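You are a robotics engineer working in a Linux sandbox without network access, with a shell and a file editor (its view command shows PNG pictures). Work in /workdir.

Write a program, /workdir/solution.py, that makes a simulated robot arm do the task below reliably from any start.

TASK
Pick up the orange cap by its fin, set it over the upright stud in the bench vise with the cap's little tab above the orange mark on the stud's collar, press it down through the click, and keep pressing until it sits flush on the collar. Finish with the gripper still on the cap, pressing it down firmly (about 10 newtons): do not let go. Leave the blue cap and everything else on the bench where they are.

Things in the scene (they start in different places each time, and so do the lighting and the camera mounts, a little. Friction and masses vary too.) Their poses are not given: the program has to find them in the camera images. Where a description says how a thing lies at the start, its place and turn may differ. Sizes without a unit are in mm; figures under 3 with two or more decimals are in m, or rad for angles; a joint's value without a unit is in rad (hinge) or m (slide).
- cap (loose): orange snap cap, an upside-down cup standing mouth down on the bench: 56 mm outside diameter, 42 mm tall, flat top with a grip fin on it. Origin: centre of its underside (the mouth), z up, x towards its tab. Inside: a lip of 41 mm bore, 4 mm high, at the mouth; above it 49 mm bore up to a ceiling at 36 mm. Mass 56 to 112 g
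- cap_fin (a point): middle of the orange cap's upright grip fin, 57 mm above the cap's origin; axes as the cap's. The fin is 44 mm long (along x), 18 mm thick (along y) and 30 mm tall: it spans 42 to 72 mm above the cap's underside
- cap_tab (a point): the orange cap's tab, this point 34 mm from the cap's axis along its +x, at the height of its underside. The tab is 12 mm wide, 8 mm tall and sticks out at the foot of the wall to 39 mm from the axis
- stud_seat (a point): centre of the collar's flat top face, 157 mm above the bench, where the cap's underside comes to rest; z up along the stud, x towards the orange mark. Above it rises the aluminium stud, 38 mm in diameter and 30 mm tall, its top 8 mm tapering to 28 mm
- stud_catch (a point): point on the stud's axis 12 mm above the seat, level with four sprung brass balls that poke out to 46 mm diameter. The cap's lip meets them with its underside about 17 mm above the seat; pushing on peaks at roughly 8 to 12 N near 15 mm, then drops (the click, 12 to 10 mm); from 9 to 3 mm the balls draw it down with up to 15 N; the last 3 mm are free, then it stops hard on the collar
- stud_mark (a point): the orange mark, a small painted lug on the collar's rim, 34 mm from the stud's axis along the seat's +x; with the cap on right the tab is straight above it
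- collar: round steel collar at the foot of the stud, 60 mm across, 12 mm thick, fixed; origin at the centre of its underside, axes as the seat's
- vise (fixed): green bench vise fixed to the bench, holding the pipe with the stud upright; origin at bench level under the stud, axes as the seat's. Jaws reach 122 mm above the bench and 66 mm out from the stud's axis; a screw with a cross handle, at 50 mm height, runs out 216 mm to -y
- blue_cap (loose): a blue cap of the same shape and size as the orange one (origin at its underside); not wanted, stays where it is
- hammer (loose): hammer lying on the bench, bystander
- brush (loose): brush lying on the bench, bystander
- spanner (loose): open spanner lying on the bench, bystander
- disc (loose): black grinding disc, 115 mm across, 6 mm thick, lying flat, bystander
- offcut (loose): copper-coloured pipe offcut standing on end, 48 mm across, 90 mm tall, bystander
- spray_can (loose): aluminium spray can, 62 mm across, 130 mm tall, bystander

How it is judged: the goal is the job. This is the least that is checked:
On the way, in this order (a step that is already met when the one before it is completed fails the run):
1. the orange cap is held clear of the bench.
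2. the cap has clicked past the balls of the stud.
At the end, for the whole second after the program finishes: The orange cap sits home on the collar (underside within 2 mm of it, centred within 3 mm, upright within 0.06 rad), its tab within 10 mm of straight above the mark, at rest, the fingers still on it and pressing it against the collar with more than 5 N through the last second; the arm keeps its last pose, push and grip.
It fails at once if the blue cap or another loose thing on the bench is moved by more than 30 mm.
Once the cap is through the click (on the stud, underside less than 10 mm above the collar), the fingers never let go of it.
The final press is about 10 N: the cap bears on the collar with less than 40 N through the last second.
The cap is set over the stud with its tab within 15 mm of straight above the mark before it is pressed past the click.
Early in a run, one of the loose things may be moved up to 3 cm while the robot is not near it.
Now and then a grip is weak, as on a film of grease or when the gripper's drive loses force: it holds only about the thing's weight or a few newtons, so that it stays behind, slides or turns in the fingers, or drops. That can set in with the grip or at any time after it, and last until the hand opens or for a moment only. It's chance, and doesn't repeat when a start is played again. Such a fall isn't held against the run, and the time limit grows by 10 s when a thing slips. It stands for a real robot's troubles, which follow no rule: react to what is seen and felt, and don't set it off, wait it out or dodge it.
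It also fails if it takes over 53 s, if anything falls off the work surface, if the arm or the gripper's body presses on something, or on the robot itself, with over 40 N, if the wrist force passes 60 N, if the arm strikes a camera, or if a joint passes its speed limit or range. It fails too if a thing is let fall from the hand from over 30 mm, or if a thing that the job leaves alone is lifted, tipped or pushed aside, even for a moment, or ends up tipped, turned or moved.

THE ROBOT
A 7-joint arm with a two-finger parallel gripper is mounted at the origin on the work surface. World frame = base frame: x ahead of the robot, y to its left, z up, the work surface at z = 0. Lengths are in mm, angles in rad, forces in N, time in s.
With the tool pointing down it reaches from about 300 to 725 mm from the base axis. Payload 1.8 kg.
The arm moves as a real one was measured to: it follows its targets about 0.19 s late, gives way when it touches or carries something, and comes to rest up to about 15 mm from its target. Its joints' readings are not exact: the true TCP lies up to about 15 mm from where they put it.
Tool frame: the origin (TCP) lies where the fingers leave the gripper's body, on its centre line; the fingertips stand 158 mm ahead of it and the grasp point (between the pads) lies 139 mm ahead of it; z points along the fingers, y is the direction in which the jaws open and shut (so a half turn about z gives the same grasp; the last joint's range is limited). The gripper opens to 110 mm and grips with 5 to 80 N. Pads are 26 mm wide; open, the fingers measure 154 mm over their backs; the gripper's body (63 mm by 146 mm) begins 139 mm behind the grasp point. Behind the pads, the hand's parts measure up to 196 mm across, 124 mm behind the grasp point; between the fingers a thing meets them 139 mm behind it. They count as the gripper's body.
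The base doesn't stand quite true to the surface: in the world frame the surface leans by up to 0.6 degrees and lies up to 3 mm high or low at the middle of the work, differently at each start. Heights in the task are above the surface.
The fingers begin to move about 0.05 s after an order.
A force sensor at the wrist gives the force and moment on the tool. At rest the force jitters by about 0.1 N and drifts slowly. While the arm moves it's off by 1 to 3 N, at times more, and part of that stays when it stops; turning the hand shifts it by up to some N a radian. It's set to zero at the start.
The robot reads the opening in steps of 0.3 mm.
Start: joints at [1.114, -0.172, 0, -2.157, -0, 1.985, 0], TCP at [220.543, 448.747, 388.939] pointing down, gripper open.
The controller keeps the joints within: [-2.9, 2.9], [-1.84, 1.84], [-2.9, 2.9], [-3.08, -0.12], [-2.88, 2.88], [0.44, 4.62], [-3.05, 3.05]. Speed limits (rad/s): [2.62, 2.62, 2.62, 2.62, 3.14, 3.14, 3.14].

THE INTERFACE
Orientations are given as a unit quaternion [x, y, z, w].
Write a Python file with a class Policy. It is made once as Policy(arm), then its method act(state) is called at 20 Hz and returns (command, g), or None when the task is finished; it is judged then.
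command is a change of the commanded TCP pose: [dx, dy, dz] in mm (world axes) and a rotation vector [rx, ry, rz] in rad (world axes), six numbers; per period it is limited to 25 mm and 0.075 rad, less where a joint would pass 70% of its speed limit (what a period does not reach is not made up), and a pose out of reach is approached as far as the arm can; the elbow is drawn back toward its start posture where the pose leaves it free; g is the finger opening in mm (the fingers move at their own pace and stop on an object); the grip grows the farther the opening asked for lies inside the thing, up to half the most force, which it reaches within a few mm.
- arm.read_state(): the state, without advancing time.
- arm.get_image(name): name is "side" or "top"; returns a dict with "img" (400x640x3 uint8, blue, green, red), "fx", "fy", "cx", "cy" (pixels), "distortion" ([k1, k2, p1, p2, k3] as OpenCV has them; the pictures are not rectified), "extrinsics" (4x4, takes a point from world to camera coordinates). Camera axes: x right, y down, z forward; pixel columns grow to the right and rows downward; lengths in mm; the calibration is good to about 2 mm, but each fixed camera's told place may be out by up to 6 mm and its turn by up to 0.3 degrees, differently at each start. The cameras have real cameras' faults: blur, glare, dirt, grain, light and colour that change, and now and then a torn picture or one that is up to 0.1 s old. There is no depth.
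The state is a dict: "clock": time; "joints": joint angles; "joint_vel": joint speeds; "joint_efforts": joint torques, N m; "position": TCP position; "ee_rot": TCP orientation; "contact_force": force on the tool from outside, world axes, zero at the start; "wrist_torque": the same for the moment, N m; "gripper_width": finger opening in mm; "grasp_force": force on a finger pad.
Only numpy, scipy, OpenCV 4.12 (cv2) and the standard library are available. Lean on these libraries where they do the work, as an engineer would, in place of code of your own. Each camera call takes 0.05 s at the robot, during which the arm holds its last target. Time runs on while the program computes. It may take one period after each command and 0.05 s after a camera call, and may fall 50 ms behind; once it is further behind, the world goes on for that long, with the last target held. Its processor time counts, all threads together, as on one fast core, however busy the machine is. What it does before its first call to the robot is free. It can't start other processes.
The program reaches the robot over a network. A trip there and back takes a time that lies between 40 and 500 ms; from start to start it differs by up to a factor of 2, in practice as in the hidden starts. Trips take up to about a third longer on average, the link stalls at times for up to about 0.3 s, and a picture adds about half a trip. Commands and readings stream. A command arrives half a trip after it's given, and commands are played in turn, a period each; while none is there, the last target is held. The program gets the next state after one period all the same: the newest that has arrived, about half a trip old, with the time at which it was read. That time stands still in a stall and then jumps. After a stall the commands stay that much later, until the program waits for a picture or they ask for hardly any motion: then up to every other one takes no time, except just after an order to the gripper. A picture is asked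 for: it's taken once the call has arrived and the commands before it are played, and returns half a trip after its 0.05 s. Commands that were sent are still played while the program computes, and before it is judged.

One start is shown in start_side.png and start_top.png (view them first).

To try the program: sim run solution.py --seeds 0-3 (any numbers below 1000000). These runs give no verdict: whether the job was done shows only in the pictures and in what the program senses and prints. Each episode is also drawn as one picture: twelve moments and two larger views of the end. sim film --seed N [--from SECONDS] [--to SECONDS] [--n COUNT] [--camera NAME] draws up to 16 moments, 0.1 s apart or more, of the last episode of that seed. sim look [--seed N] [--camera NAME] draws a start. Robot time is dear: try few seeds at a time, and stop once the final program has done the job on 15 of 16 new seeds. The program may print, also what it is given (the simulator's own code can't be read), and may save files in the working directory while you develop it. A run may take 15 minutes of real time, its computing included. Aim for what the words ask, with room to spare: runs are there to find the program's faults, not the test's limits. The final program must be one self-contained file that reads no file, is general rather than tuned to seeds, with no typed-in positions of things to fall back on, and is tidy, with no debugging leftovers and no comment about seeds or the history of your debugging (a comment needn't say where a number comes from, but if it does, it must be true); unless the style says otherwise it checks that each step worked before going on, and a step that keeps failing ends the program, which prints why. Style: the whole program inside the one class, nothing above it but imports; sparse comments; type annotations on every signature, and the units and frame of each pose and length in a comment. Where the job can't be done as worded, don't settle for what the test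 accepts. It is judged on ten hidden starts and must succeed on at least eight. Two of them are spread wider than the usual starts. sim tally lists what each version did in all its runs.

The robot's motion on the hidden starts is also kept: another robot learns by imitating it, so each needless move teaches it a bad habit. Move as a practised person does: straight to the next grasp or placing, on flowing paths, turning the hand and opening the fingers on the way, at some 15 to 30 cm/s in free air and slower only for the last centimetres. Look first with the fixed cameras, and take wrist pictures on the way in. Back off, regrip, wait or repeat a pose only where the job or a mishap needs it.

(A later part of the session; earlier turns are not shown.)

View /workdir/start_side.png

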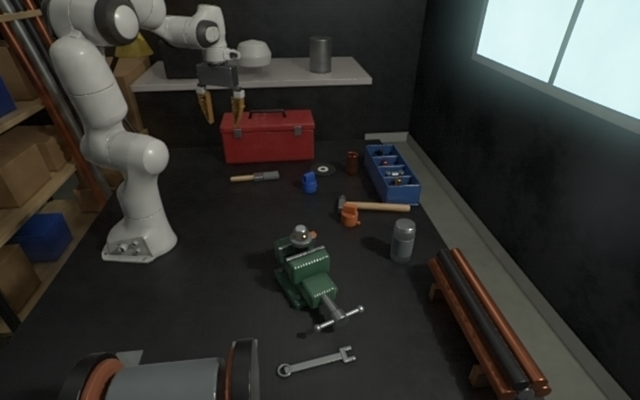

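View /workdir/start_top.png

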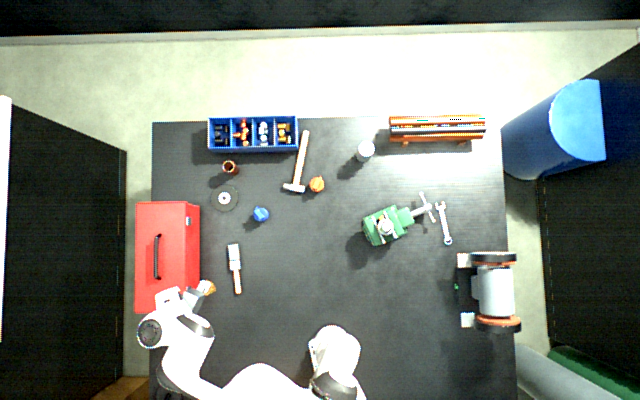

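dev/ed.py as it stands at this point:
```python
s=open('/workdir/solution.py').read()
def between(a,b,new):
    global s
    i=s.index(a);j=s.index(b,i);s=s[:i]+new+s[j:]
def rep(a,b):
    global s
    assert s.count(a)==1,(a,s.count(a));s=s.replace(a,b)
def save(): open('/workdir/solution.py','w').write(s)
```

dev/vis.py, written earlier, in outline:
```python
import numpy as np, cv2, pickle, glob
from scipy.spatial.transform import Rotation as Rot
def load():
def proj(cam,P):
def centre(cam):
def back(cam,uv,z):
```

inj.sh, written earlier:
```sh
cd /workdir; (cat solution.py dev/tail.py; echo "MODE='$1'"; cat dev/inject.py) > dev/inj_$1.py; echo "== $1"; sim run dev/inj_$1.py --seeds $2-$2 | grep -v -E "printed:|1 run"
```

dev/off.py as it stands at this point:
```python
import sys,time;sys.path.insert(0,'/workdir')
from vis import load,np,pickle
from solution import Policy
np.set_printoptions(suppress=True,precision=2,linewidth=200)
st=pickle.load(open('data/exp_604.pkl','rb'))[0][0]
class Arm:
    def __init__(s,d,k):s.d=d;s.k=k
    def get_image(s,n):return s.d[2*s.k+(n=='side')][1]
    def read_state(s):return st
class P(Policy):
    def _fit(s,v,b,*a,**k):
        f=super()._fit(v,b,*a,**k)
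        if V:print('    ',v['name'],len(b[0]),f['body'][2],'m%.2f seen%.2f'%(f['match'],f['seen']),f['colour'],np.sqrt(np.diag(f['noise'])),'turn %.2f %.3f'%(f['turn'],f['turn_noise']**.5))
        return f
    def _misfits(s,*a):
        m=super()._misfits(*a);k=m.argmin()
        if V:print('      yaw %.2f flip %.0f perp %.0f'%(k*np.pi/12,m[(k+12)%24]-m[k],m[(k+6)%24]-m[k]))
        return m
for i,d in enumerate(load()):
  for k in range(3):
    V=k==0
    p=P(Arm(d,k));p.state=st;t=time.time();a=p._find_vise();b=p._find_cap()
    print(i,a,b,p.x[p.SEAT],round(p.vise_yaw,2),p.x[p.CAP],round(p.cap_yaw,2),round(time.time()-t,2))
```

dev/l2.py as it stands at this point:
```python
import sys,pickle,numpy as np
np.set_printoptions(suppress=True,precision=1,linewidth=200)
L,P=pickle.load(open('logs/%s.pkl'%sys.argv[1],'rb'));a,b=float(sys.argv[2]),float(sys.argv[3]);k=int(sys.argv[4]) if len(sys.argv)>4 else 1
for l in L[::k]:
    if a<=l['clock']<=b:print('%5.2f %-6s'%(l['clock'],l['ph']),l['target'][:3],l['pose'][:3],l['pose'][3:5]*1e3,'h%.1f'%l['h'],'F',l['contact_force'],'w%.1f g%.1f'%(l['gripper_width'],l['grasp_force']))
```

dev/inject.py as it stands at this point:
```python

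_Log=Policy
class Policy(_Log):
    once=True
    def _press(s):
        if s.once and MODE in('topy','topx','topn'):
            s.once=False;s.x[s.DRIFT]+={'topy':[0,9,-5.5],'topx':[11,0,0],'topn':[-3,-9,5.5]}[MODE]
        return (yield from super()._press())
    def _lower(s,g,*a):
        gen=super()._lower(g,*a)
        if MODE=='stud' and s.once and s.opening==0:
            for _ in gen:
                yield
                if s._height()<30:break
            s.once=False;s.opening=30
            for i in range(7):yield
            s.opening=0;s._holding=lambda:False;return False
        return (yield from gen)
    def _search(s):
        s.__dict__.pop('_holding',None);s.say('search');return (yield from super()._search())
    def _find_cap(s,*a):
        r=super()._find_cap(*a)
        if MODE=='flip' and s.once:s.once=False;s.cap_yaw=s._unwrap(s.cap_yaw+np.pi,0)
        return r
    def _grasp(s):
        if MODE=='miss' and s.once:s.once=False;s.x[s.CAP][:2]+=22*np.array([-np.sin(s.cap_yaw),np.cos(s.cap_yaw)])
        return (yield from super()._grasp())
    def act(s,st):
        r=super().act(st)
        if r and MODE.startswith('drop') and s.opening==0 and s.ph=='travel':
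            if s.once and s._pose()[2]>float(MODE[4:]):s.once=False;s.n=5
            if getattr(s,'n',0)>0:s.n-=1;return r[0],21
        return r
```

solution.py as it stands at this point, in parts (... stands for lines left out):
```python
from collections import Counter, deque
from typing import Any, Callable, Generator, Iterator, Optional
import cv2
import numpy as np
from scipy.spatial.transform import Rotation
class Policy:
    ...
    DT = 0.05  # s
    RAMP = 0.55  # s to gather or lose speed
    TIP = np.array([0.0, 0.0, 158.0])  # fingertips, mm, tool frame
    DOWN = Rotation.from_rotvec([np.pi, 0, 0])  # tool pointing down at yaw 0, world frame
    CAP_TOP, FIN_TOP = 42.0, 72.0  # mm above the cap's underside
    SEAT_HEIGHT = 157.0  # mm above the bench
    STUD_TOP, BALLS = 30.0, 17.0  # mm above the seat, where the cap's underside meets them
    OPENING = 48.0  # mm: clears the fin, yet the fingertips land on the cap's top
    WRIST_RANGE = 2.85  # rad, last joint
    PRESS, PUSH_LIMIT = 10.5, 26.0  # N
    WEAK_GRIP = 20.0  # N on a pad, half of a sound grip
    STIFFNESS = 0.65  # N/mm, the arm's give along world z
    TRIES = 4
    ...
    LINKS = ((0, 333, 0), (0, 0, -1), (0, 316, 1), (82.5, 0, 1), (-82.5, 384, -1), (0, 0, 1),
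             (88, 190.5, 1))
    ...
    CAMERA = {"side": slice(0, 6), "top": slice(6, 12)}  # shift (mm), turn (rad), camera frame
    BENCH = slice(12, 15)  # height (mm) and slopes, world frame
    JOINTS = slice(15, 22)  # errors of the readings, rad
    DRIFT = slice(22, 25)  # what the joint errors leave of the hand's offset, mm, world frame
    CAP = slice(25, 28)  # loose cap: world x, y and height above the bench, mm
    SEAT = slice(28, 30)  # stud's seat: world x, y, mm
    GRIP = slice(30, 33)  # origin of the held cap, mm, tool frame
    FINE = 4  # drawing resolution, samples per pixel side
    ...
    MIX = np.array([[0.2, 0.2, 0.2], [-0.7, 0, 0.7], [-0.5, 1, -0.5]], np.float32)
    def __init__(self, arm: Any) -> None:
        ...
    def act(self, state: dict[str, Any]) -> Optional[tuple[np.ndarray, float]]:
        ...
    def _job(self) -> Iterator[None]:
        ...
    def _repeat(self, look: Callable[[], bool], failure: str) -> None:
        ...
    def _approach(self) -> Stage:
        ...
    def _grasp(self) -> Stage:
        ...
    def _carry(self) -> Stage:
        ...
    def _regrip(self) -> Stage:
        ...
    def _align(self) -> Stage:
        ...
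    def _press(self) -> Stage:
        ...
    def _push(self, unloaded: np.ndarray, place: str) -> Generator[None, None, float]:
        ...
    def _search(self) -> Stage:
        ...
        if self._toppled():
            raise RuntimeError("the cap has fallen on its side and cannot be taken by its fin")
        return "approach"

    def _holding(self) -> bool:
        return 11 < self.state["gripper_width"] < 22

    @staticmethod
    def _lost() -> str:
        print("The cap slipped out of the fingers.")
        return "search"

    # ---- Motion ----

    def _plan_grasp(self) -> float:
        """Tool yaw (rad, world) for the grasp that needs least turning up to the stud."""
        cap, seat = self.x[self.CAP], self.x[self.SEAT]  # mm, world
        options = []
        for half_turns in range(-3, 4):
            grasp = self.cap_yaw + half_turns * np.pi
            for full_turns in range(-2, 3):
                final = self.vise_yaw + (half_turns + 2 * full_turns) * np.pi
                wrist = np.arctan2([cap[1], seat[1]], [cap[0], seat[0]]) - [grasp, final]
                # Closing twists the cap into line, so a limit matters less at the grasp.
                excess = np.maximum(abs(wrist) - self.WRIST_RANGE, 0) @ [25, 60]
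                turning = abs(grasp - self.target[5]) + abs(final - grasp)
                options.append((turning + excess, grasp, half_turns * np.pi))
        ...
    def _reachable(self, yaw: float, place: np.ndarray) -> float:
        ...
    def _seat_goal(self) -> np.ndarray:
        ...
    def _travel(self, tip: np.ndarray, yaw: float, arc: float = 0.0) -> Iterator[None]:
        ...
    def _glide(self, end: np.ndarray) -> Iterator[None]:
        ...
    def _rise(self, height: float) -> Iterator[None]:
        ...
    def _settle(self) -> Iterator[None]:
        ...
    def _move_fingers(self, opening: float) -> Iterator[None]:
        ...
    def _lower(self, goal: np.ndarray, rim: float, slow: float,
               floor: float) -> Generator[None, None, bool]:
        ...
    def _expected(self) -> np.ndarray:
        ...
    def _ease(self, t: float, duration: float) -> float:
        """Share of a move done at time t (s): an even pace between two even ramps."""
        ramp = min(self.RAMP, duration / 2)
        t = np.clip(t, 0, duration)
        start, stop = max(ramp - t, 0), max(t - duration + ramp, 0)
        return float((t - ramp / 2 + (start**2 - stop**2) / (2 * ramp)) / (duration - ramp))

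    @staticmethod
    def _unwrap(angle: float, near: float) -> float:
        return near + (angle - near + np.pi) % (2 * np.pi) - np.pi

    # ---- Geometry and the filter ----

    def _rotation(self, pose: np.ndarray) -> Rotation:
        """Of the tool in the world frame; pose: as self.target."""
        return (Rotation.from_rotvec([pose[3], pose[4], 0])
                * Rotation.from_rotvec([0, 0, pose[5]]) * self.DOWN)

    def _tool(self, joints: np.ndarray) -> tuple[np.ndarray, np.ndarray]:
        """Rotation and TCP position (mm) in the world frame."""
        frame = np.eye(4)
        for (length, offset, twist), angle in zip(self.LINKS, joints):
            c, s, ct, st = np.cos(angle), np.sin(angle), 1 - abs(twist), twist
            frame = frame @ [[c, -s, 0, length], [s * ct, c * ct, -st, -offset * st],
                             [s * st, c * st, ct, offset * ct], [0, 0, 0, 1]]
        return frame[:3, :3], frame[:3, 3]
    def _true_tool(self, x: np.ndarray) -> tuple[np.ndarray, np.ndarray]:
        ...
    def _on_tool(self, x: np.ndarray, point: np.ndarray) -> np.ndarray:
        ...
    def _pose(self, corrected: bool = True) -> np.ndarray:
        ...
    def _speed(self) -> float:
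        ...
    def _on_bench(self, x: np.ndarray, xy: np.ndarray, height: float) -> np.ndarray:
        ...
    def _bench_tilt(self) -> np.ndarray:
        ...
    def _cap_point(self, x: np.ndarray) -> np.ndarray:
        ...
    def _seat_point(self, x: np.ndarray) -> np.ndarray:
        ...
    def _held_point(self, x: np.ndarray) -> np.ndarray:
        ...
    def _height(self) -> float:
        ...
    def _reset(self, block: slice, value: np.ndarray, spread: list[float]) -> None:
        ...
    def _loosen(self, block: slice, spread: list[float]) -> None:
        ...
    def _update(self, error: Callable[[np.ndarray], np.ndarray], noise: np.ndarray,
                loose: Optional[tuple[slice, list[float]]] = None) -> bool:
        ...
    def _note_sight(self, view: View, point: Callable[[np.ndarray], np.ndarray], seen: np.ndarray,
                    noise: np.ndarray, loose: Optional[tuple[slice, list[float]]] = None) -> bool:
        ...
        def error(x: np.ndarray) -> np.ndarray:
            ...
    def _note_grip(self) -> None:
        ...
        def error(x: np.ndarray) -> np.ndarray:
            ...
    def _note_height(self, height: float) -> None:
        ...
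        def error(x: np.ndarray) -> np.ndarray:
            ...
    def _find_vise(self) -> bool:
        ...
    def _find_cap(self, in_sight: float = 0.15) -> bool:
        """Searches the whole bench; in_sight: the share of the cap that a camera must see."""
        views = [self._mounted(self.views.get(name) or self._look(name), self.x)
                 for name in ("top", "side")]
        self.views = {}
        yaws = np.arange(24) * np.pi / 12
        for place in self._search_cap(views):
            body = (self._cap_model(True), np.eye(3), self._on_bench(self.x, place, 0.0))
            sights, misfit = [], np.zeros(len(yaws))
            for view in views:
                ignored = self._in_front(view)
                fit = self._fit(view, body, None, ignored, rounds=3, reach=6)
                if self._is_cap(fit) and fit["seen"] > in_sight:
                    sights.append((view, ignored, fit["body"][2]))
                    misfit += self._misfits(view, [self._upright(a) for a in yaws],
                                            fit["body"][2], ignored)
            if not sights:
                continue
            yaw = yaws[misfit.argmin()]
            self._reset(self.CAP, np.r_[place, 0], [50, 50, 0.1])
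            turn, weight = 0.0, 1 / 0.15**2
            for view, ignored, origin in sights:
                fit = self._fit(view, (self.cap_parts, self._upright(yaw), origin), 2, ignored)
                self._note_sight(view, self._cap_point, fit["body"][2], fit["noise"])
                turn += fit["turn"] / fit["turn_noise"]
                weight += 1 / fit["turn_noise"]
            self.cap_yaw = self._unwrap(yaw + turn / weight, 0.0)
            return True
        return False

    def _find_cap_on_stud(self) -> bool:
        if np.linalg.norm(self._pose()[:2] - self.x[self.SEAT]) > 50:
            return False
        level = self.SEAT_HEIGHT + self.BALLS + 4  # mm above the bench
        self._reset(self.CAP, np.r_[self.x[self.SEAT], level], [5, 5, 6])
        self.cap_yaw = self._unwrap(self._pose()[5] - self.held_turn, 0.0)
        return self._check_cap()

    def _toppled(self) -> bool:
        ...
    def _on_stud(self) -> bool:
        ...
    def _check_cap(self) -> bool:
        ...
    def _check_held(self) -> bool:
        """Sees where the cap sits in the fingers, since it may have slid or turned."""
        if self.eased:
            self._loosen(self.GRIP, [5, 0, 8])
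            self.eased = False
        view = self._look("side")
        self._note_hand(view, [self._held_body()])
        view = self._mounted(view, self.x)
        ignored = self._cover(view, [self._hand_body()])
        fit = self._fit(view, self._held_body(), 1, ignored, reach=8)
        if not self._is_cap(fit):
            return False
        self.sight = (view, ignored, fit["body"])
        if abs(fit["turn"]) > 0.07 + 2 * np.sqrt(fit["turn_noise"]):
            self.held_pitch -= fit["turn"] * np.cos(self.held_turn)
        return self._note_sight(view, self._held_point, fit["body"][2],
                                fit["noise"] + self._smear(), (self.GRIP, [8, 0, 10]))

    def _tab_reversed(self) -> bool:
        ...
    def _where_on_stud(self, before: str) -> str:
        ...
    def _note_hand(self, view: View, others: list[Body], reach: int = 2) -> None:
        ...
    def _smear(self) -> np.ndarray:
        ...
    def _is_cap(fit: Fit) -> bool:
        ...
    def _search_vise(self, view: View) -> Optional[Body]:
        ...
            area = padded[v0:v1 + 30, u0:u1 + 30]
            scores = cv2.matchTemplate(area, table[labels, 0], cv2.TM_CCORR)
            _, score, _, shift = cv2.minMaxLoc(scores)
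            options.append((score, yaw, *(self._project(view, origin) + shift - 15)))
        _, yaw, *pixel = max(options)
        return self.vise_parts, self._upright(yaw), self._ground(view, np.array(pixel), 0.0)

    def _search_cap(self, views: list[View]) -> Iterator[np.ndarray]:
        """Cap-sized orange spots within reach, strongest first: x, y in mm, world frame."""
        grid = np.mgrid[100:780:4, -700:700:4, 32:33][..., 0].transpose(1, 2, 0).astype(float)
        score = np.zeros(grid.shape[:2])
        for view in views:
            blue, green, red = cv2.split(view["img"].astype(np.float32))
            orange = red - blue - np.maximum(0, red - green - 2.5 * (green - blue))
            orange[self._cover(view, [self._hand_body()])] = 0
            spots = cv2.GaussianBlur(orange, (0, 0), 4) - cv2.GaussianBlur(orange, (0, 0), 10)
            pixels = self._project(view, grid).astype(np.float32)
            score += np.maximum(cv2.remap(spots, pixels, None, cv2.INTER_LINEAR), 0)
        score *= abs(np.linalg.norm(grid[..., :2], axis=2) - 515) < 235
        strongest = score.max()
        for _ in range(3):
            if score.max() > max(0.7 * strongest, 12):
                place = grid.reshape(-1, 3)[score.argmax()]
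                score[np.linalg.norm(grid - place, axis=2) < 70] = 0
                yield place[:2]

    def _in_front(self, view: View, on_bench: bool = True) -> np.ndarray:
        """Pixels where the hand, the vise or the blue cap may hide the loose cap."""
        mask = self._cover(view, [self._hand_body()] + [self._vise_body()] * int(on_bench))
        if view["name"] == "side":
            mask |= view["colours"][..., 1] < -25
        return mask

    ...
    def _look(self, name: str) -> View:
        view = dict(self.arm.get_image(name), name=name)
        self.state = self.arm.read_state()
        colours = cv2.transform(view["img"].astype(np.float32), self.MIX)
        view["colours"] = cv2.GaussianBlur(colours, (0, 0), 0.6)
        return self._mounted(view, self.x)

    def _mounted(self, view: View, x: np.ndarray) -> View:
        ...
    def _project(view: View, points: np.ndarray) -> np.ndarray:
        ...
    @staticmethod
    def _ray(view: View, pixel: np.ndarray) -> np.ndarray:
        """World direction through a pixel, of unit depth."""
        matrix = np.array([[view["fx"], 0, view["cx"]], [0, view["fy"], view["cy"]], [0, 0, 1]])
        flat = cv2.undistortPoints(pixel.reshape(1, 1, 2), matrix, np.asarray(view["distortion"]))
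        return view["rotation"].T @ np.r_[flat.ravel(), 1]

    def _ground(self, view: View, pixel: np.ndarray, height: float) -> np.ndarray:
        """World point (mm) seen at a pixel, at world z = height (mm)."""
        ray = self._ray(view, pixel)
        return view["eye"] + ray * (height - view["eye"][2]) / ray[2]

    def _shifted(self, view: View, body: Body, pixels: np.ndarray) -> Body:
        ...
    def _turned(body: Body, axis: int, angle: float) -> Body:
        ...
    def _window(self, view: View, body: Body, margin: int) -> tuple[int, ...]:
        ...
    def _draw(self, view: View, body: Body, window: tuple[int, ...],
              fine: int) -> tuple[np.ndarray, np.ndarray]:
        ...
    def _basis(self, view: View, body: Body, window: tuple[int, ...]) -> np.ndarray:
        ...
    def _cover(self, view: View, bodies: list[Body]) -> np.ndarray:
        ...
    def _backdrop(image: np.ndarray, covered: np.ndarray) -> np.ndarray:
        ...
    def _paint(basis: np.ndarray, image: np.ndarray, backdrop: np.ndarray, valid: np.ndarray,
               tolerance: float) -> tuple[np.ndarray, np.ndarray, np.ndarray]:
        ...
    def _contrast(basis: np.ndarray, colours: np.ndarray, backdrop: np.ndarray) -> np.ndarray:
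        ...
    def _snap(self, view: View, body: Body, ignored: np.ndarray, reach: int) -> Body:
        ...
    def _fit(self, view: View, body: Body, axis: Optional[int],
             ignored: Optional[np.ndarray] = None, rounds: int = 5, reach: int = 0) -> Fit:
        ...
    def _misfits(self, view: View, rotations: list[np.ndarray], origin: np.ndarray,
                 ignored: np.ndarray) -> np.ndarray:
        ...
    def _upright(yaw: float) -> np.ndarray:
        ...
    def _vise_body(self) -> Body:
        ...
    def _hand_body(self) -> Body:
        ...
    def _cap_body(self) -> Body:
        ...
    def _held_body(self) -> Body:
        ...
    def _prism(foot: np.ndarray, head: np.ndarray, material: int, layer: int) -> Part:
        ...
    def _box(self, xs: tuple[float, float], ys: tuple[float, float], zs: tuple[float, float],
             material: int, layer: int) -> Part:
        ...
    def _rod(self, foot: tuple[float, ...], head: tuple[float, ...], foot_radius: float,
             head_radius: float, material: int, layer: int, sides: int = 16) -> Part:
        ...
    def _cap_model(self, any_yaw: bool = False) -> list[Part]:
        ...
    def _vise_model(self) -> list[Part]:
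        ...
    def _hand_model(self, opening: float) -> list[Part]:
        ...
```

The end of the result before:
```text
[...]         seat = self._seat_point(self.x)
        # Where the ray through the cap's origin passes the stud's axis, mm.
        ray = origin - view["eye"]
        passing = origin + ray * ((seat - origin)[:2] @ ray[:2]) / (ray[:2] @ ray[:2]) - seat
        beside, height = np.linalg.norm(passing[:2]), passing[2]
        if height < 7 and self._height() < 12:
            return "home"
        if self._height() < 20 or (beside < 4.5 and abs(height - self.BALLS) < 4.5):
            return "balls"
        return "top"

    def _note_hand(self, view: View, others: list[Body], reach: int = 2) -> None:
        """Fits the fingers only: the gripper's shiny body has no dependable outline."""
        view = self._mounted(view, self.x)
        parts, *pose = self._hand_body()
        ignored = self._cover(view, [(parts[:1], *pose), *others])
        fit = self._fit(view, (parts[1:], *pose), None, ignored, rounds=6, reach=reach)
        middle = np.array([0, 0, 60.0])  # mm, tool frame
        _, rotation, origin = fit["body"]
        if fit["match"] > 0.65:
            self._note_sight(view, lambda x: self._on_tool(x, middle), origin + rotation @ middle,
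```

```bash
cd /workdir/dev; python3 - <<'E'
from ed import *
between("    @staticmethod\n    def _project","    def _ground",'''    @staticmethod
    def _project(view: View, points: np.ndarray) -> np.ndarray:
        """Pixels of points (mm, world)."""
        local = (points - view["eye"]).reshape(-1, 1, 3) @ view["rotation"].T
        pixels, _ = cv2.projectPoints(local, np.zeros(3), np.zeros(3), *view["lens"])
        return pixels.reshape(*points.shape[:-1], 2)

    @staticmethod
    def _ray(view: View, pixel: np.ndarray) -> np.ndarray:
        """World direction through a pixel, of unit depth."""
        flat = cv2.undistortPoints(pixel.reshape(1, 1, 2), *view["lens"])
        return view["rotation"].T @ np.r_[flat.ravel(), 1]

''')
rep('''(0, 0), 0.6)
''','''(0, 0), 0.6)
        matrix = np.array([[view["fx"], 0, view["cx"]], [0, view["fy"], view["cy"]], [0, 0, 1]])
        view["lens"] = matrix, np.asarray(view["distortion"], float)
''')
between("        yaws = np.arange(24)","    def _find_cap_on_stud",'''        masks = [self._in_front(view) for view in views]
        round_cap, options = self._cap_model(True), []
        for strength, place in self._search_cap(views):
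            body = (round_cap, np.eye(3), self._on_bench(self.x, place, 0.0))
            fits = [self._fit(v, body, None, m, rounds=3, reach=6) for v, m in zip(views, masks)]
            sights = [(view, mask, fit) for view, mask, fit in zip(views, masks, fits)
                      if self._is_cap(fit) and fit["seen"] > in_sight]
            likeness = sum(fit["colour"][1] * fit["match"] ** 4 for _, _, fit in sights)
            if sights:
                options.append((likeness * np.sqrt(strength), place, sights))
        if not options:
            return False
        _, place, sights = max(options, key=lambda option: option[0])
        yaws = np.arange(24) * np.pi / 12
        rotations = [self._upright(yaw) for yaw in yaws]
        misfit = sum(self._misfits(v, rotations, fit["body"][2], m) for v, m, fit in sights)
        best = misfit.argmin()
        self._reset(self.CAP, np.r_[place, 0], [50, 50, 0.1])
        turn, weight = 0.0, 1 / 0.15**2
        for view, mask, rough in sights:
            fit = self._fit(view, (self.cap_parts, rotations[best], rough["body"][2]), 2, mask)
            self._note_sight(view, self._cap_point, fit["body"][2], fit["noise"])
            turn += fit["turn"] / fit["turn_noise"]
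            weight += 1 / fit["turn_noise"]
        self.cap_yaw = self._unwrap(yaws[best] + turn / weight, 0.0)
        return True

''')
rep('''-> Iterator[np.ndarray]:
        """Cap-sized orange spots within reach, strongest first: x, y in mm, world frame."""
        grid = np.mgrid[100:780:4, -700:700:4, 32:33]''','''-> Iterator[tuple[float, np.ndarray]]:
        """Cap-sized orange spots within reach: strength, and x, y in mm, world frame."""
        grid = np.mgrid[100:780:6, -700:700:6, 32:33]''')
between("        for _ in range(3):\n            if score.max()","    def _in_front",'''        for _ in range(5):
            if score.max() > max(0.45 * strongest, 8):
                place = grid.reshape(-1, 3)[score.argmax()]
                yield score.max(), place[:2]
                score[np.linalg.norm(grid - place, axis=2) < 70] = 0

''')
rep('''            self.held_pitch -= fit["turn"] * np.cos(self.held_turn)
''','''            pitch = self.held_pitch - fit["turn"] * np.cos(self.held_turn)
            self.held_pitch = float(np.clip(pitch, -0.4, 0.4))
''')
save()
E
cd ..; cat > dev/off2.py <<'E'
import sys,time,glob;sys.path.insert(0,'/workdir')
from vis import load,np,pickle
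from solution import Policy
np.set_printoptions(suppress=True,precision=1,linewidth=200)
st=pickle.load(open('data/exp_604.pkl','rb'))[0][0]
S=[(d[0][1],d[1][1]) for d in load()]
for n in 'r468_-185 r595_-268 r461_-155 r621_-180 r618_-98 r429_-206 r601_-147 r603_-200 r512_-185 r537_-214 r574_-111 r537_-211 r553_-163 r494_-124 r670_-132'.split():
    P=pickle.load(open('logs/%s.pkl'%n,'rb'))[1];S.append((P[0][1],P[1][1]))
class Arm:
    def __init__(s,t,d):s.d=dict(top=t,side=d)
    def get_image(s,n):return s.d[n]
    def read_state(s):return st
for i,(t,d) in enumerate(S):
    o='%2d'%i
    for mode in(0,1,2):
        p=Policy(Arm(dict(t,img=t['img']*0+255) if mode==1 else t,d));p.state=st;t0=time.time();a=p._find_vise()
        if mode==2:
            v=p.views['side'];p.views['side']=dict(v,img=v['img']*0+40,colours=v['colours']*0)
        b=p._find_cap()
        if mode==0:c,y=p.x[p.CAP][:2].copy(),p.cap_yaw;o+=' %s %s %s %.2f %.2fs'%(a,b,c,y,time.time()-t0)
        else:o+=' | %s %s %.2f %.2fs'%(b,p.x[p.CAP][:2]-c,p._unwrap(p.cap_yaw-y,0),time.time()-t0)
    print(o)
E
OMP_NUM_THREADS=1 python3 dev/off2.py
```

```text
 0 True True [459.3 241.6] 0.01 0.32s | True [0.  3.8] 0.00 0.31s | True [-0.3 -1.2] 0.02 0.30s
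 1 True True [454.8 334.9] 0.07 0.31s | True [ 2.1 -6.1] -0.00 0.30s | True [-0.5  0.2] -0.06 0.27s
 2 True True [538.6 233.8] -0.57 0.32s | True [0.3 7.7] 0.03 0.31s | True [ 1.5 -3.2] 0.00 0.31s
 3 True True [606.8 228.6] 1.02 0.32s | True [1.  1.4] 0.02 0.30s | True [-2.1  1.1] -0.78 0.31s
 4 True True [460.5 260.9] -0.01 0.29s | True [1.  3.5] -0.00 0.29s | True [ 1.9 -1.8] -0.03 0.29s
 5 True True [504.3 103. ] 2.00 0.28s | True [1.8 5.4] 0.06 0.26s | True [-0.8 -0.7] -0.16 0.26s
 6 True True [558.3 104.5] -0.51 0.29s | True [2.1 8.1] 0.00 0.28s | True [-2.1  0.9] -0.00 0.28s
 7 True True [568.6 320.6] -2.03 0.27s | True [ 2.1 11.2] 0.01 0.27s | True [-0.2 -1.3] 0.02 0.25s
 8 True True [677.9  -3.6] -1.19 0.28s | True [ 0.5 -0.1] -0.02 0.28s | True [-0.1  1.2] -0.05 0.26s
 9 True True [505.5  98.1] 2.43 0.27s | True [-0.7  1.8] 0.00 0.26s | True [-409.5 -742. ] 1.23 0.28s
10 True True [417.  274.4] 0.30 0.30s | True [0.4 8.9] 0.01 0.30s | True [ 0.2 -1.8] -0.06 0.28s
11 True True [493.1 201.3] 2.58 0.31s | True [-1.   0.2] -0.02 0.28s | True [ 1.5 -0.4] 0.02 0.27s
12 True True [579.8 162.3] -1.55 0.31s | True [0. 0.] 0.00 0.31s | False [-579.8 -162.3] 1.55 0.32s
13 True True [566.9 332.1] -0.38 0.26s | True [0.5 5.2] -0.00 0.27s | True [ 1.2 -0.5] 0.09 0.27s
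14 True True [556.1 -22.4] -2.68 0.27s | True [1.8 5.1] 0.05 0.29s | True [-1.7  0.8] 0.05 0.25s
15 True True [510.3 195.5] -1.96 0.30s | True [-1.  -3.7] 0.02 0.28s | True [2.8 2.7] -0.10 0.29s
16 True True [631.2 142.2] 0.49 0.28s | True [1.  1.7] -0.01 0.26s | True [-0.4  0.9] -0.72 0.26s
17 True True [521.7 339.3] 1.10 0.28s | True [-0.   2.8] 0.00 0.28s | True [1.8 1.3] -0.84 0.25s
18 True True [603.1 278.9] -2.54 0.28s | True [ 2.1 -1.6] -0.02 0.27s | True [-0.3 -0.9] -0.06 0.25s
19 True True [441.3 340.2] -0.62 0.28s | True [ 5.1 12.9] 0.01 0.28s | True [-2.  -0.1] 0.05 0.26s
20 True True [622.1  52.3] -2.11 0.33s | True [2.2 4.7] 2.93 0.32s | True [ 1.2 -1. ] 0.06 0.30s
21 True True [494.7  25.9] 2.13 0.32s | True [2.3 2.2] -0.01 0.29s | True [0.3 0.6] -0.03 0.29s
22 True True [660.9 157.9] 2.25 0.28s | True [-1.3  1.1] -0.01 0.27s | True [ 0.1 -1.5] 0.06 0.25s
23 True True [449.2 229. ] -0.88 0.28s | True [2.1 0.3] -0.02 0.28s | True [-7.1 -0. ] 0.03 0.26s
24 True True [598.1 267.3] 0.82 0.27s | True [ 0.4 -0.7] 0.00 0.28s | True [ 0.7 -0.2] -0.05 0.26s
25 True True [473.2  64.8] -0.78 0.34s | True [1.1 4.6] 0.00 0.34s | True [-2.6 -2.6] 0.01 0.34s
26 True True [497.5  91.2] -1.72 0.33s | True [0.4 0.2] 0.00 0.33s | True [-0.7  0.1] -0.04 0.34s
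27 True True [588.  262.8] -1.47 0.30s | True [2.2 5.8] 0.03 0.28s | True [-2.1  0.1] -0.03 0.28s
28 True True [369.8 217.5] 1.29 0.34s | True [ 0.9 -2.9] -0.00 0.32s | True [-3.4  1.4] 0.00 0.32s
```

```bash
cd /workdir/dev; python3 - <<'E'
s=open('inject.py').read()
s=s.replace("+=22*np.array([-np.sin(s.cap_yaw),np.cos(s.cap_yaw)])","+=28*np.array([-np.sin(s.cap_yaw),np.cos(s.cap_yaw)])")
s=s.replace("        gen=super()._lower(g,*a)\n","        if MODE=='pitch' and s.opening>0:g=g.copy();g[3:5]+=.17*np.array([np.sin(g[5]),-np.cos(g[5])])\n        gen=super()._lower(g,*a)\n")
open('inject.py','w').write(s)
E
sh inj.sh miss 40; sh inj.sh pitch 41; sh inj.sh drop44 42; sh inj.sh drop230 43
```

```text
== miss
seed 40: ran (16.31 s, 0.4 s of it while the program computed)
  peaks (forces smoothed over 0.04 s; joint_speed as a share of its limit): {'wrist_N': 19.08, 'joint_speed': 0.5}
     0.22 cap True [504.2  68.6   0. ] -2.78 seat [ 575.2 -116.8] -0.46
     3.25 check_cap True hand m0.84 d[-0.7  0.2  0. ] v12 cap d [-0.  1.  0.] m0.95 seen0.94 turn 0.12
     4.21 lower True [-0.2  2.8 29.8 -1.2  2.  -2.7]
    The fingertips did not land on the cap's top.
     4.21 search
     5.31 cap True [509.2  70.2  -0. ] -2.80 seat [ 575.1 -117.3] -0.46
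     6.40 check_cap True hand m0.89 d[0.8 1.2 1.2] v9 cap d [-0.7  0.3 -0. ] m0.96 seen0.96 turn 0.08
     7.60 lower True [-3.3 -2.1  2.8 -6.3  1.3 -1.1]
     7.89 grip: tip-cap [-0.8 -2.1 45.1] grip [  0.2   0.  200.1] w 16.0 f 40.1
    10.98 check_held True hand m0.96 d[-0.7  0.1  0.9] v10 rel [-3.4 -2.  47.7] -> [-8.9  1.5 48.2] grip [  4.9  -0.1 200.2] m0.96 seen0.59 pitch 0.03+-0.02
    10.98 tab margin 79
    12.57 lower False [ 1.1 -0.2 21.5  0.9  1.4  0.1]
    14.82 push 11.210570170887042 dF [-2.5  0.4 11.2]
    14.98 check_held True hand m0.96 d[-0.1  0.1  0.2] v1 rel [3.  1.4 1.7] -> [3.  0.3 1.8] grip [  4.7  -0.3 200.3] m0.93 seen0.59 pitch 0.02+-0.03
    The cap is home and pressed.
    14.98 END h 1.8 F [-2.5  0.2 10.2] tilt [  3.5 -17. ] yawerr -0.04 lat [3.  0.3] dq [ 2.8  2.7  2.3 -4.1 -0.4 -4.9 -0.1] r575_-116
seed 40 drawn, picture: /workdir/pics/film_50_40.png
== pitch
seed 41: ran (14.89 s, 0.28 s of it while the program computed)
  peaks (forces smoothed over 0.04 s; joint_speed as a share of its limit): {'wrist_N': 19.81, 'joint_speed': 0.39}
     0.21 cap True [576.3 189.7  -0. ] -2.04 seat [658.8 -76.9] 0.33
     3.52 check_cap True hand m0.96 d[-0.6 -0.9 -0.7] v5 cap d [15. -6. -0.] m0.98 seen0.99 turn 0.01
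     4.77 lower True [-1.8  0.4  3.5 -7.8  5.2  1. ]
     5.07 grip: tip-cap [ 1.7  0.8 46. ] grip [-11.8   0.  200.1] w 16.0 f 40.1
     9.42 check_held True hand m0.93 d[-0.4  0.2  0.6] v5 rel [-1.8  6.  48. ] -> [-4.   7.4 47.6] grip [-10.2   0.2 200. ] m0.98 seen0.55 pitch -0.16+-0.02
     9.42 tab margin 93
    10.97 lower False [ 1.4 -2.2 21.8 -4.2  8.3 -1.1]
    13.38 push 11.102849416920881 dF [-2.2  0.4 11. ]
    13.57 check_held True hand m0.96 d[-0.  -0.   0.3] v1 rel [ 1.1 -2.   2.6] -> [ 1.  -2.4  2.9] grip [ -9.7   0.2 200.1] m0.96 seen0.58 pitch -0.00+-0.02
    The cap is home and pressed.
    13.57 END h 2.9 F [-1.6 -0.1 10.2] tilt [-60.9 164.3] yawerr -0.01 lat [ 1.  -2.4] dq [ 4.3  2.   3.6 -4.5  2.  -4.1 -0.1] r658_-76
seed 41 drawn, picture: /workdir/pics/film_51_41.png
== drop44
seed 42: ran (15.27 s, 0.33 s of it while the program computed)
  peaks (forces smoothed over 0.04 s; joint_speed as a share of its limit): {'wrist_N': 21.0, 'joint_speed': 0.56}
     0.21 cap True [432.  345.2   0. ] 2.56 seat [ 536.5 -224. ] 0.20
     2.63 check_cap True hand m0.85 d[-0.2  0.  -0. ] v13 cap d [ 0.1 -0.   0. ] m0.98 seen0.97 turn -0.02
     3.58 lower True [-1.1 -1.1  4.4 -4.8  2.9  1.3]
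     3.88 grip: tip-cap [ 1.3  1.3 46.9] grip [ -3.1  -0.  200.2] w 16.0 f 40.4
    The grip is weak; taking hold again.
     4.96 check_cap True hand m0.82 d[0.5 0.2 0.2] v2 cap d [-0.2  0.7  0. ] m0.98 seen0.54 turn -0.01
     5.51 lower True [-2.9  2.5  0.3  9.1  6.7  4.6]
     5.82 grip: tip-cap [-1.6  3.2 42. ] grip [ -3.5  -0.  200. ] w 15.8 f 40.7
     9.89 check_held True hand m0.98 d[-0.3  3.   1.5] v2 rel [-0.2 -1.8 47.1] -> [ 0.2  4.2 49.5] grip [ -5.8  -0.2 200. ] m0.98 seen0.60 pitch 0.05+-0.01
     9.89 tab margin 55
    11.38 lower False [ 0.5  0.7 21.1  3.2  2.9 -0.1]
    13.74 push 11.083453215183532 dF [-3.   1.4 11.1]
    13.95 check_held True hand m0.98 d[-0.1  0.   0.1] v1 rel [1.3 2.2 0.7] -> [1.2 2.5 0.7] grip [ -5.8  -0.1 200. ] m0.97 seen0.60 pitch 0.05+-0.02
    The cap is home and pressed.
    13.95 END h 0.7 F [-2.7  0.6 10. ] tilt [  6.5 -16.4] yawerr -0.00 lat [1.2 2.5] dq [ 3.9  3.2  3.8 -4.   2.7 -3.8  0. ] r536_-223
seed 42 drawn, picture: /workdir/pics/film_52_42.png
== drop230
seed 43: ran (8.24 s, 0.5 s of it while the program computed)
  peaks (forces smoothed over 0.04 s; joint_speed as a share of its limit): {'wrist_N': 7.35, 'joint_speed': 0.31}
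     0.26 cap True [402.  284.1  -0. ] -2.85 seat [ 561.6 -129. ] 0.34
     2.74 check_cap True hand m0.96 d[-0.2 -0.2 -0.1] v1 cap d [ 0.4 -0.2 -0. ] m0.98 seen0.97 turn 0.01
     3.78 lower True [-1.6 -1.2  1.6 -5.1  2.  -6.7]
     4.08 grip: tip-cap [ 1.4  0.3 44.6] grip [ -2.    0.  200.1] w 16.0 f 40.4
    The cap slipped out of the fingers.
     5.73 search
     6.58 cap True [235.7 139.2   0. ] 1.75 seat [ 561.6 -129.9] 0.34
    Stopped: the cap has fallen on its side and cannot be taken by its fin
     6.83 END h 59.7 F [-0.4 -1.1  0.2] tilt [25.6 -9.2] yawerr 1.81 lat [-94.3 249.3] dq [ 1.8  3.3  1.8 -3.3  0.7 -1.1 -0. ] r561_-129
seed 43 drawn, picture: /workdir/pics/film_53_43.png
```

```bash
cd /workdir; awk 'length>100{print FNR}' solution.py; sim run solution.py --seeds 100-107 | grep -v printed: | tee data/final1.txt | grep -v drawn; sim run solution.py --seeds 108-115 | grep -v printed: | tee data/final2.txt | grep -v drawn; sim tally | tail -3
python3 - <<'E'
import re,cv2,numpy as np
fs=re.findall(r'picture: (\S+)',open('data/final1.txt').read()+open('data/final2.txt').read());out=[]
for f in fs:
    im=cv2.imread(f)[675:,600:];g=im.astype(int);m=((g[...,1]-g[...,2]>18)&(g[...,1]-g[...,0]>8)).astype('u1');m[:150]=0
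    n,l,st,c=cv2.connectedComponentsWithStats(cv2.morphologyEx(m,cv2.MORPH_CLOSE,np.ones((7,7))));i=1+st[1:,4].argmax();x,y=int(c[i][0]),st[i,1]
    I=cv2.resize(im[y-45:y+45,x-50:x+50],None,fx=4,fy=4,interpolation=cv2.INTER_CUBIC);cv2.putText(I,f.split('_')[-1][:-4],(5,25),0,.8,(0,255,255),2);out.append(I)
cv2.imwrite('data/E.png',np.vstack([np.hstack(out[i:i+4]) for i in range(0,16,4)]))
E
```

View /workdir/data/E.png

```text
seed 100: ran (13.19 s, 0.35 s of it while the program computed)
  peaks (forces smoothed over 0.04 s; joint_speed as a share of its limit): {'wrist_N': 19.15, 'joint_speed': 0.32}
    The cap is home and pressed.
seed 101: ran (14.23 s, 0.34 s of it while the program computed)
  peaks (forces smoothed over 0.04 s; joint_speed as a share of its limit): {'wrist_N': 22.97, 'joint_speed': 0.33}
    The cap is home and pressed.
seed 102: ran (14.98 s, 0.33 s of it while the program computed)
  peaks (forces smoothed over 0.04 s; joint_speed as a share of its limit): {'wrist_N': 18.26, 'joint_speed': 0.55}
    The cap is home and pressed.
seed 103: ran (14.5 s, 0.36 s of it while the program computed)
  peaks (forces smoothed over 0.04 s; joint_speed as a share of its limit): {'wrist_N': 19.57, 'joint_speed': 0.39}
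    The cap is home and pressed.
seed 104: ran (13.39 s, 0.33 s of it while the program computed)
  peaks (forces smoothed over 0.04 s; joint_speed as a share of its limit): {'wrist_N': 14.73, 'joint_speed': 0.42}
    The cap is home and pressed.
seed 105: ran (12.86 s, 0.29 s of it while the program computed)
  peaks (forces smoothed over 0.04 s; joint_speed as a share of its limit): {'wrist_N': 16.88, 'joint_speed': 0.58}
    The cap is home and pressed.
seed 106: ran (14.03 s, 0.29 s of it while the program computed)
  peaks (forces smoothed over 0.04 s; joint_speed as a share of its limit): {'wrist_N': 21.57, 'joint_speed': 0.24}
    The cap is home and pressed.
seed 107: ran (12.65 s, 0.3 s of it while the program computed)
  peaks (forces smoothed over 0.04 s; joint_speed as a share of its limit): {'wrist_N': 18.53, 'joint_speed': 0.27}
    The cap is home and pressed.
8 run
seed 108: ran (12.85 s, 0.33 s of it while the program computed)
  peaks (forces smoothed over 0.04 s; joint_speed as a share of its limit): {'wrist_N': 18.98, 'joint_speed': 0.28}
    The cap is home and pressed.
seed 109: ran (12.87 s, 0.33 s of it while the program computed)
  peaks (forces smoothed over 0.04 s; joint_speed as a share of its limit): {'wrist_N': 23.32, 'joint_speed': 0.29}
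    The cap is home and pressed.
seed 110: ran (13.17 s, 0.33 s of it while the program computed)
  peaks (forces smoothed over 0.04 s; joint_speed as a share of its limit): {'wrist_N': 20.87, 'joint_speed': 0.4}
    The cap is home and pressed.
seed 111: ran (11.86 s, 0.32 s of it while the program computed)
  peaks (forces smoothed over 0.04 s; joint_speed as a share of its limit): {'wrist_N': 13.8, 'joint_speed': 0.5}
    The cap is home and pressed.
seed 112: ran (12.96 s, 0.35 s of it while the program computed)
  peaks (forces smoothed over 0.04 s; joint_speed as a share of its limit): {'wrist_N': 17.63, 'joint_speed': 0.24}
    The cap is home and pressed.
seed 113: ran (18.74 s, 0.45 s of it while the program computed)
  peaks (forces smoothed over 0.04 s; joint_speed as a share of its limit): {'wrist_N': 18.67, 'joint_speed': 0.25}
    The grip is weak; taking hold again.
    The cap slipped out of the fingers.
    The cap is home and pressed.
seed 114: ran (12.3 s, 0.36 s of it while the program computed)
  peaks (forces smoothed over 0.04 s; joint_speed as a share of its limit): {'wrist_N': 20.65, 'joint_speed': 0.31}
    The cap is home and pressed.
seed 115: ran (12.62 s, 0.32 s of it while the program computed)
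  peaks (forces smoothed over 0.04 s; joint_speed as a share of its limit): {'wrist_N': 19.51, 'joint_speed': 0.28}
    The cap is home and pressed.
8 run
version 15, dev/inj_drop44.py: 1 runs, on seeds 42; peak wrist force 21 N, highest fall 0 mm, largest shift of a thing to be left alone 0 mm
version 16, dev/inj_drop230.py: 1 runs, on seeds 43; peak wrist force 7 N, highest fall 180 mm, largest shift of a thing to be left alone 0 mm
version 17, solution.py as it stands: 16 runs, on seeds 100-115; peak wrist force 23 N, highest fall 0 mm, largest shift of a thing to be left alone 0 mm
```

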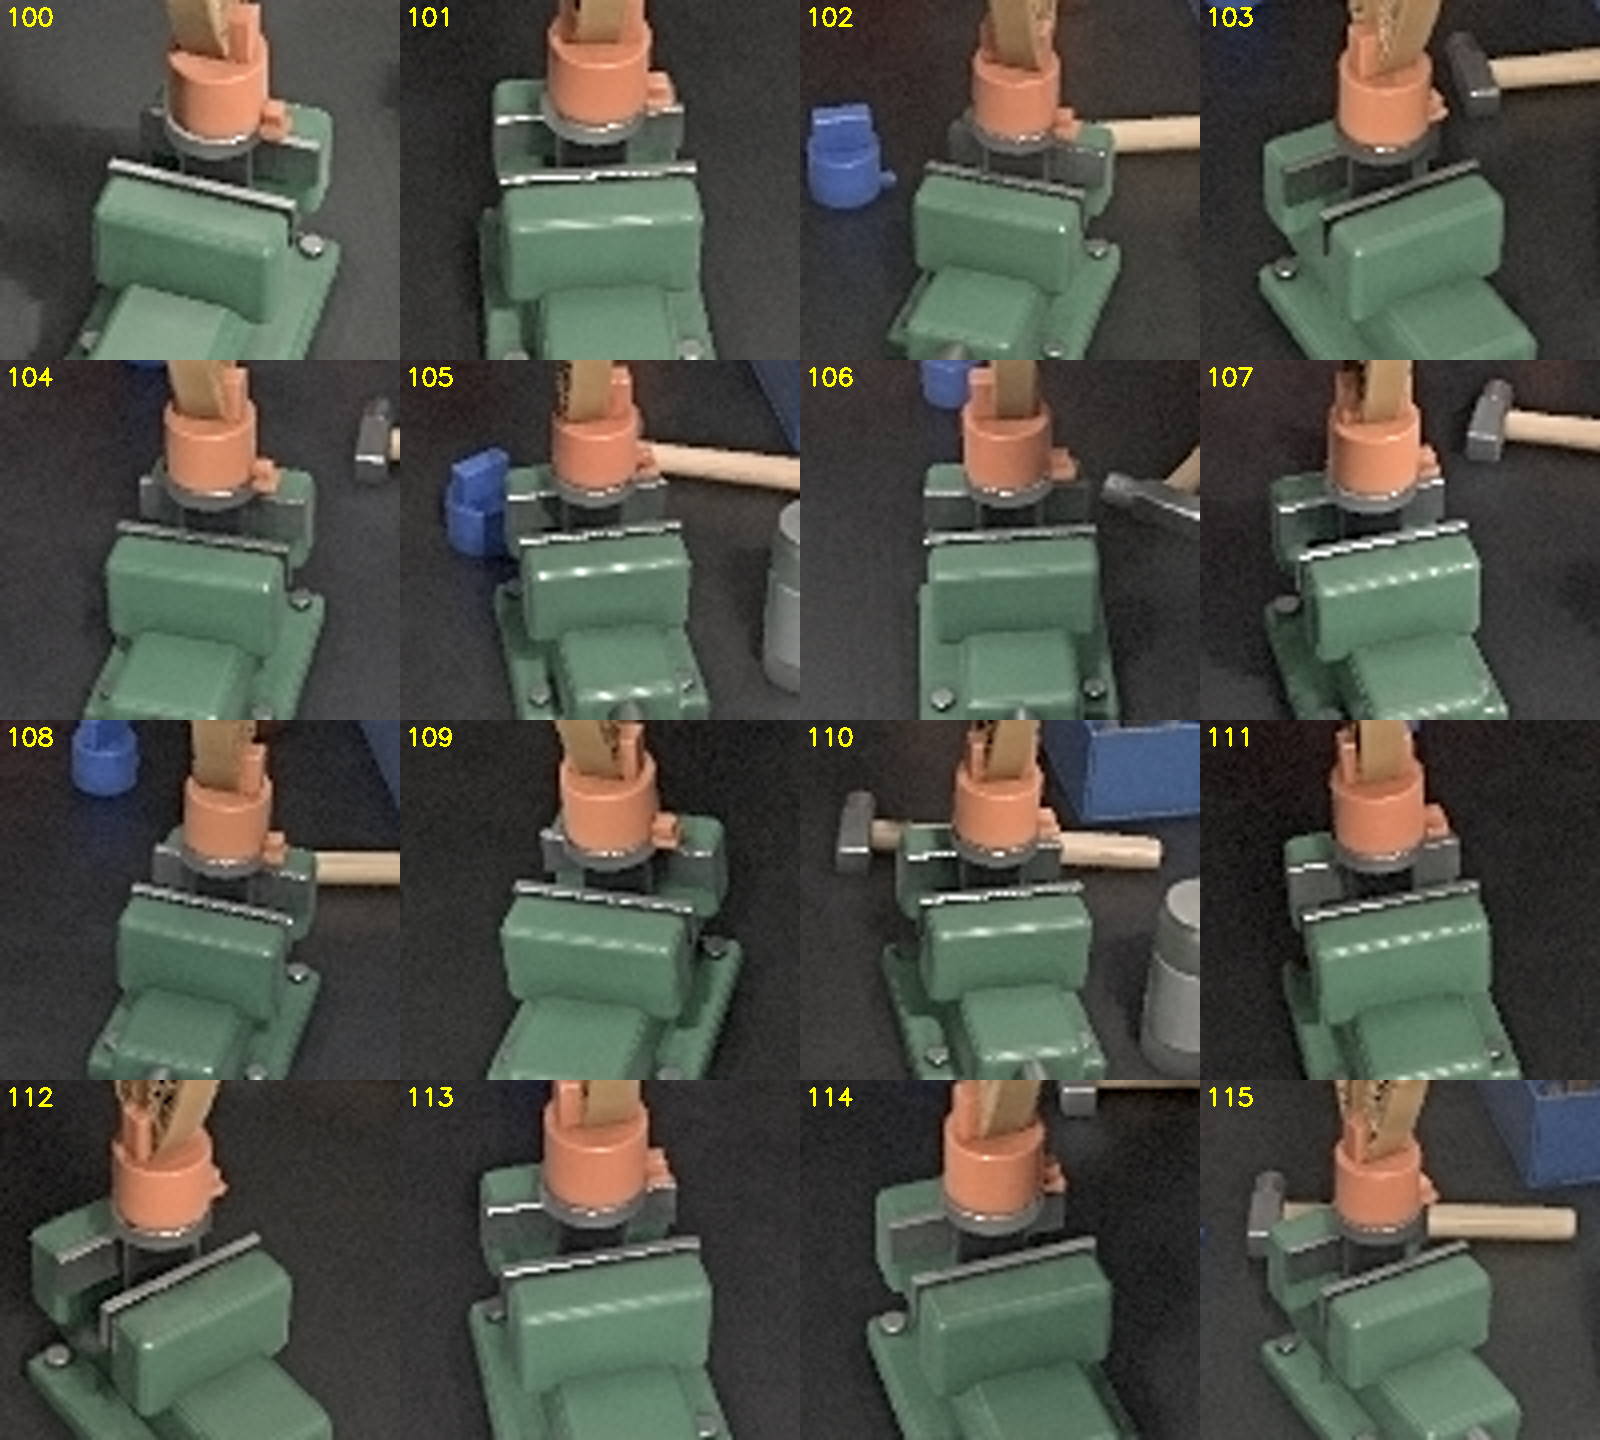

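```bash
cd /workdir; sim tally; sim film --seed 113 --from 3.5 --to 11 --n 16 --camera side; grep -nE "seed|debug|open\(|pickle" solution.py; python3 - <<'E'
import ast
t=ast.parse(open('/workdir/solution.py').read());print([type(n).__name__ for n in t.body])
print([f.name for f in ast.walk(t) if isinstance(f,ast.FunctionDef) and (f.returns is None or any(a.annotation is None and a.arg!='self' for a in f.args.args))])
E
cp $(ls -t pics/part_*_113.png | head -1) data/F.png
```

View /workdir/data/F.png

```text
versions 1-5: 35 runs
version 6, dev/inj_topx.py: 1 runs, on seeds 21; peak wrist force 18 N, highest fall 0 mm, largest shift of a thing to be left alone 0 mm
version 7, dev/inj_topn.py: 1 runs, on seeds 22; peak wrist force 19 N, highest fall 0 mm, largest shift of a thing to be left alone 0 mm
version 8, dev/inj_flip.py: 1 runs, on seeds 23; peak wrist force 22 N, highest fall 0 mm, largest shift of a thing to be left alone 0 mm
version 9, dev/inj_miss.py: 1 runs, on seeds 24; peak wrist force 19 N, highest fall 0 mm, largest shift of a thing to be left alone 0 mm
version 10, dev/inj_stud.py: 1 runs, on seeds 25; peak wrist force 20 N, highest fall 0 mm, largest shift of a thing to be left alone 0 mm
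version 11, dev/inj_drop120.py: 1 runs, on seeds 26; peak wrist force 11 N, highest fall 126 mm, largest shift of a thing to be left alone 1 mm
version 12, dev/logged.py: 8 runs, on seeds 30-37; peak wrist force 23 N, highest fall 0 mm, largest shift of a thing to be left alone 0 mm
version 13, dev/inj_miss.py: 1 runs, on seeds 40; peak wrist force 19 N, highest fall 0 mm, largest shift of a thing to be left alone 0 mm
version 14, dev/inj_pitch.py: 1 runs, on seeds 41; peak wrist force 20 N, highest fall 0 mm, largest shift of a thing to be left alone 0 mm
version 15, dev/inj_drop44.py: 1 runs, on seeds 42; peak wrist force 21 N, highest fall 0 mm, largest shift of a thing to be left alone 0 mm
version 16, dev/inj_drop230.py: 1 runs, on seeds 43; peak wrist force 7 N, highest fall 180 mm, largest shift of a thing to be left alone 0 mm
version 17, solution.py as it stands: 16 runs, on seeds 100-115; peak wrist force 23 N, highest fall 0 mm, largest shift of a thing to be left alone 0 mm
picture: /workdir/pics/part_2_113.png
['ImportFrom', 'ImportFrom', 'Import', 'Import', 'ImportFrom', 'ClassDef']
[]
```

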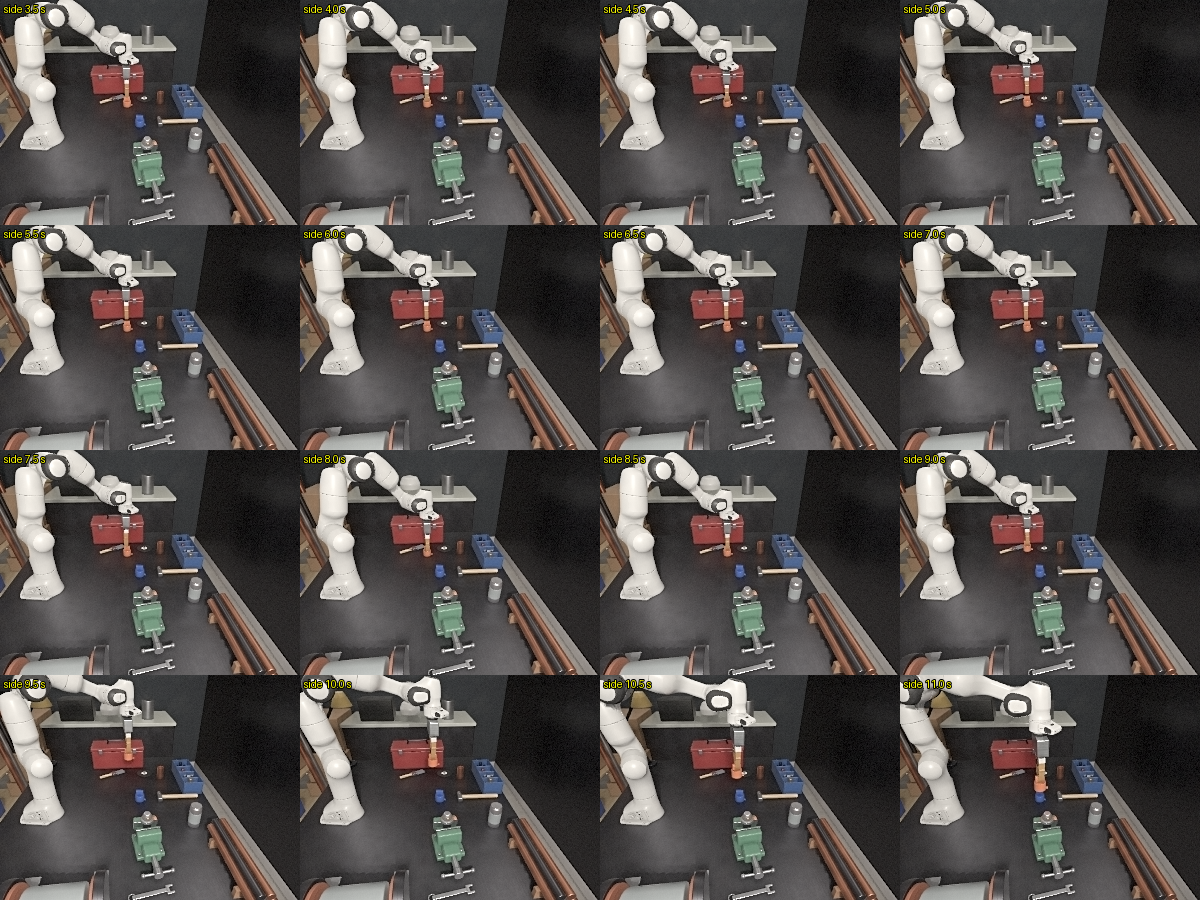

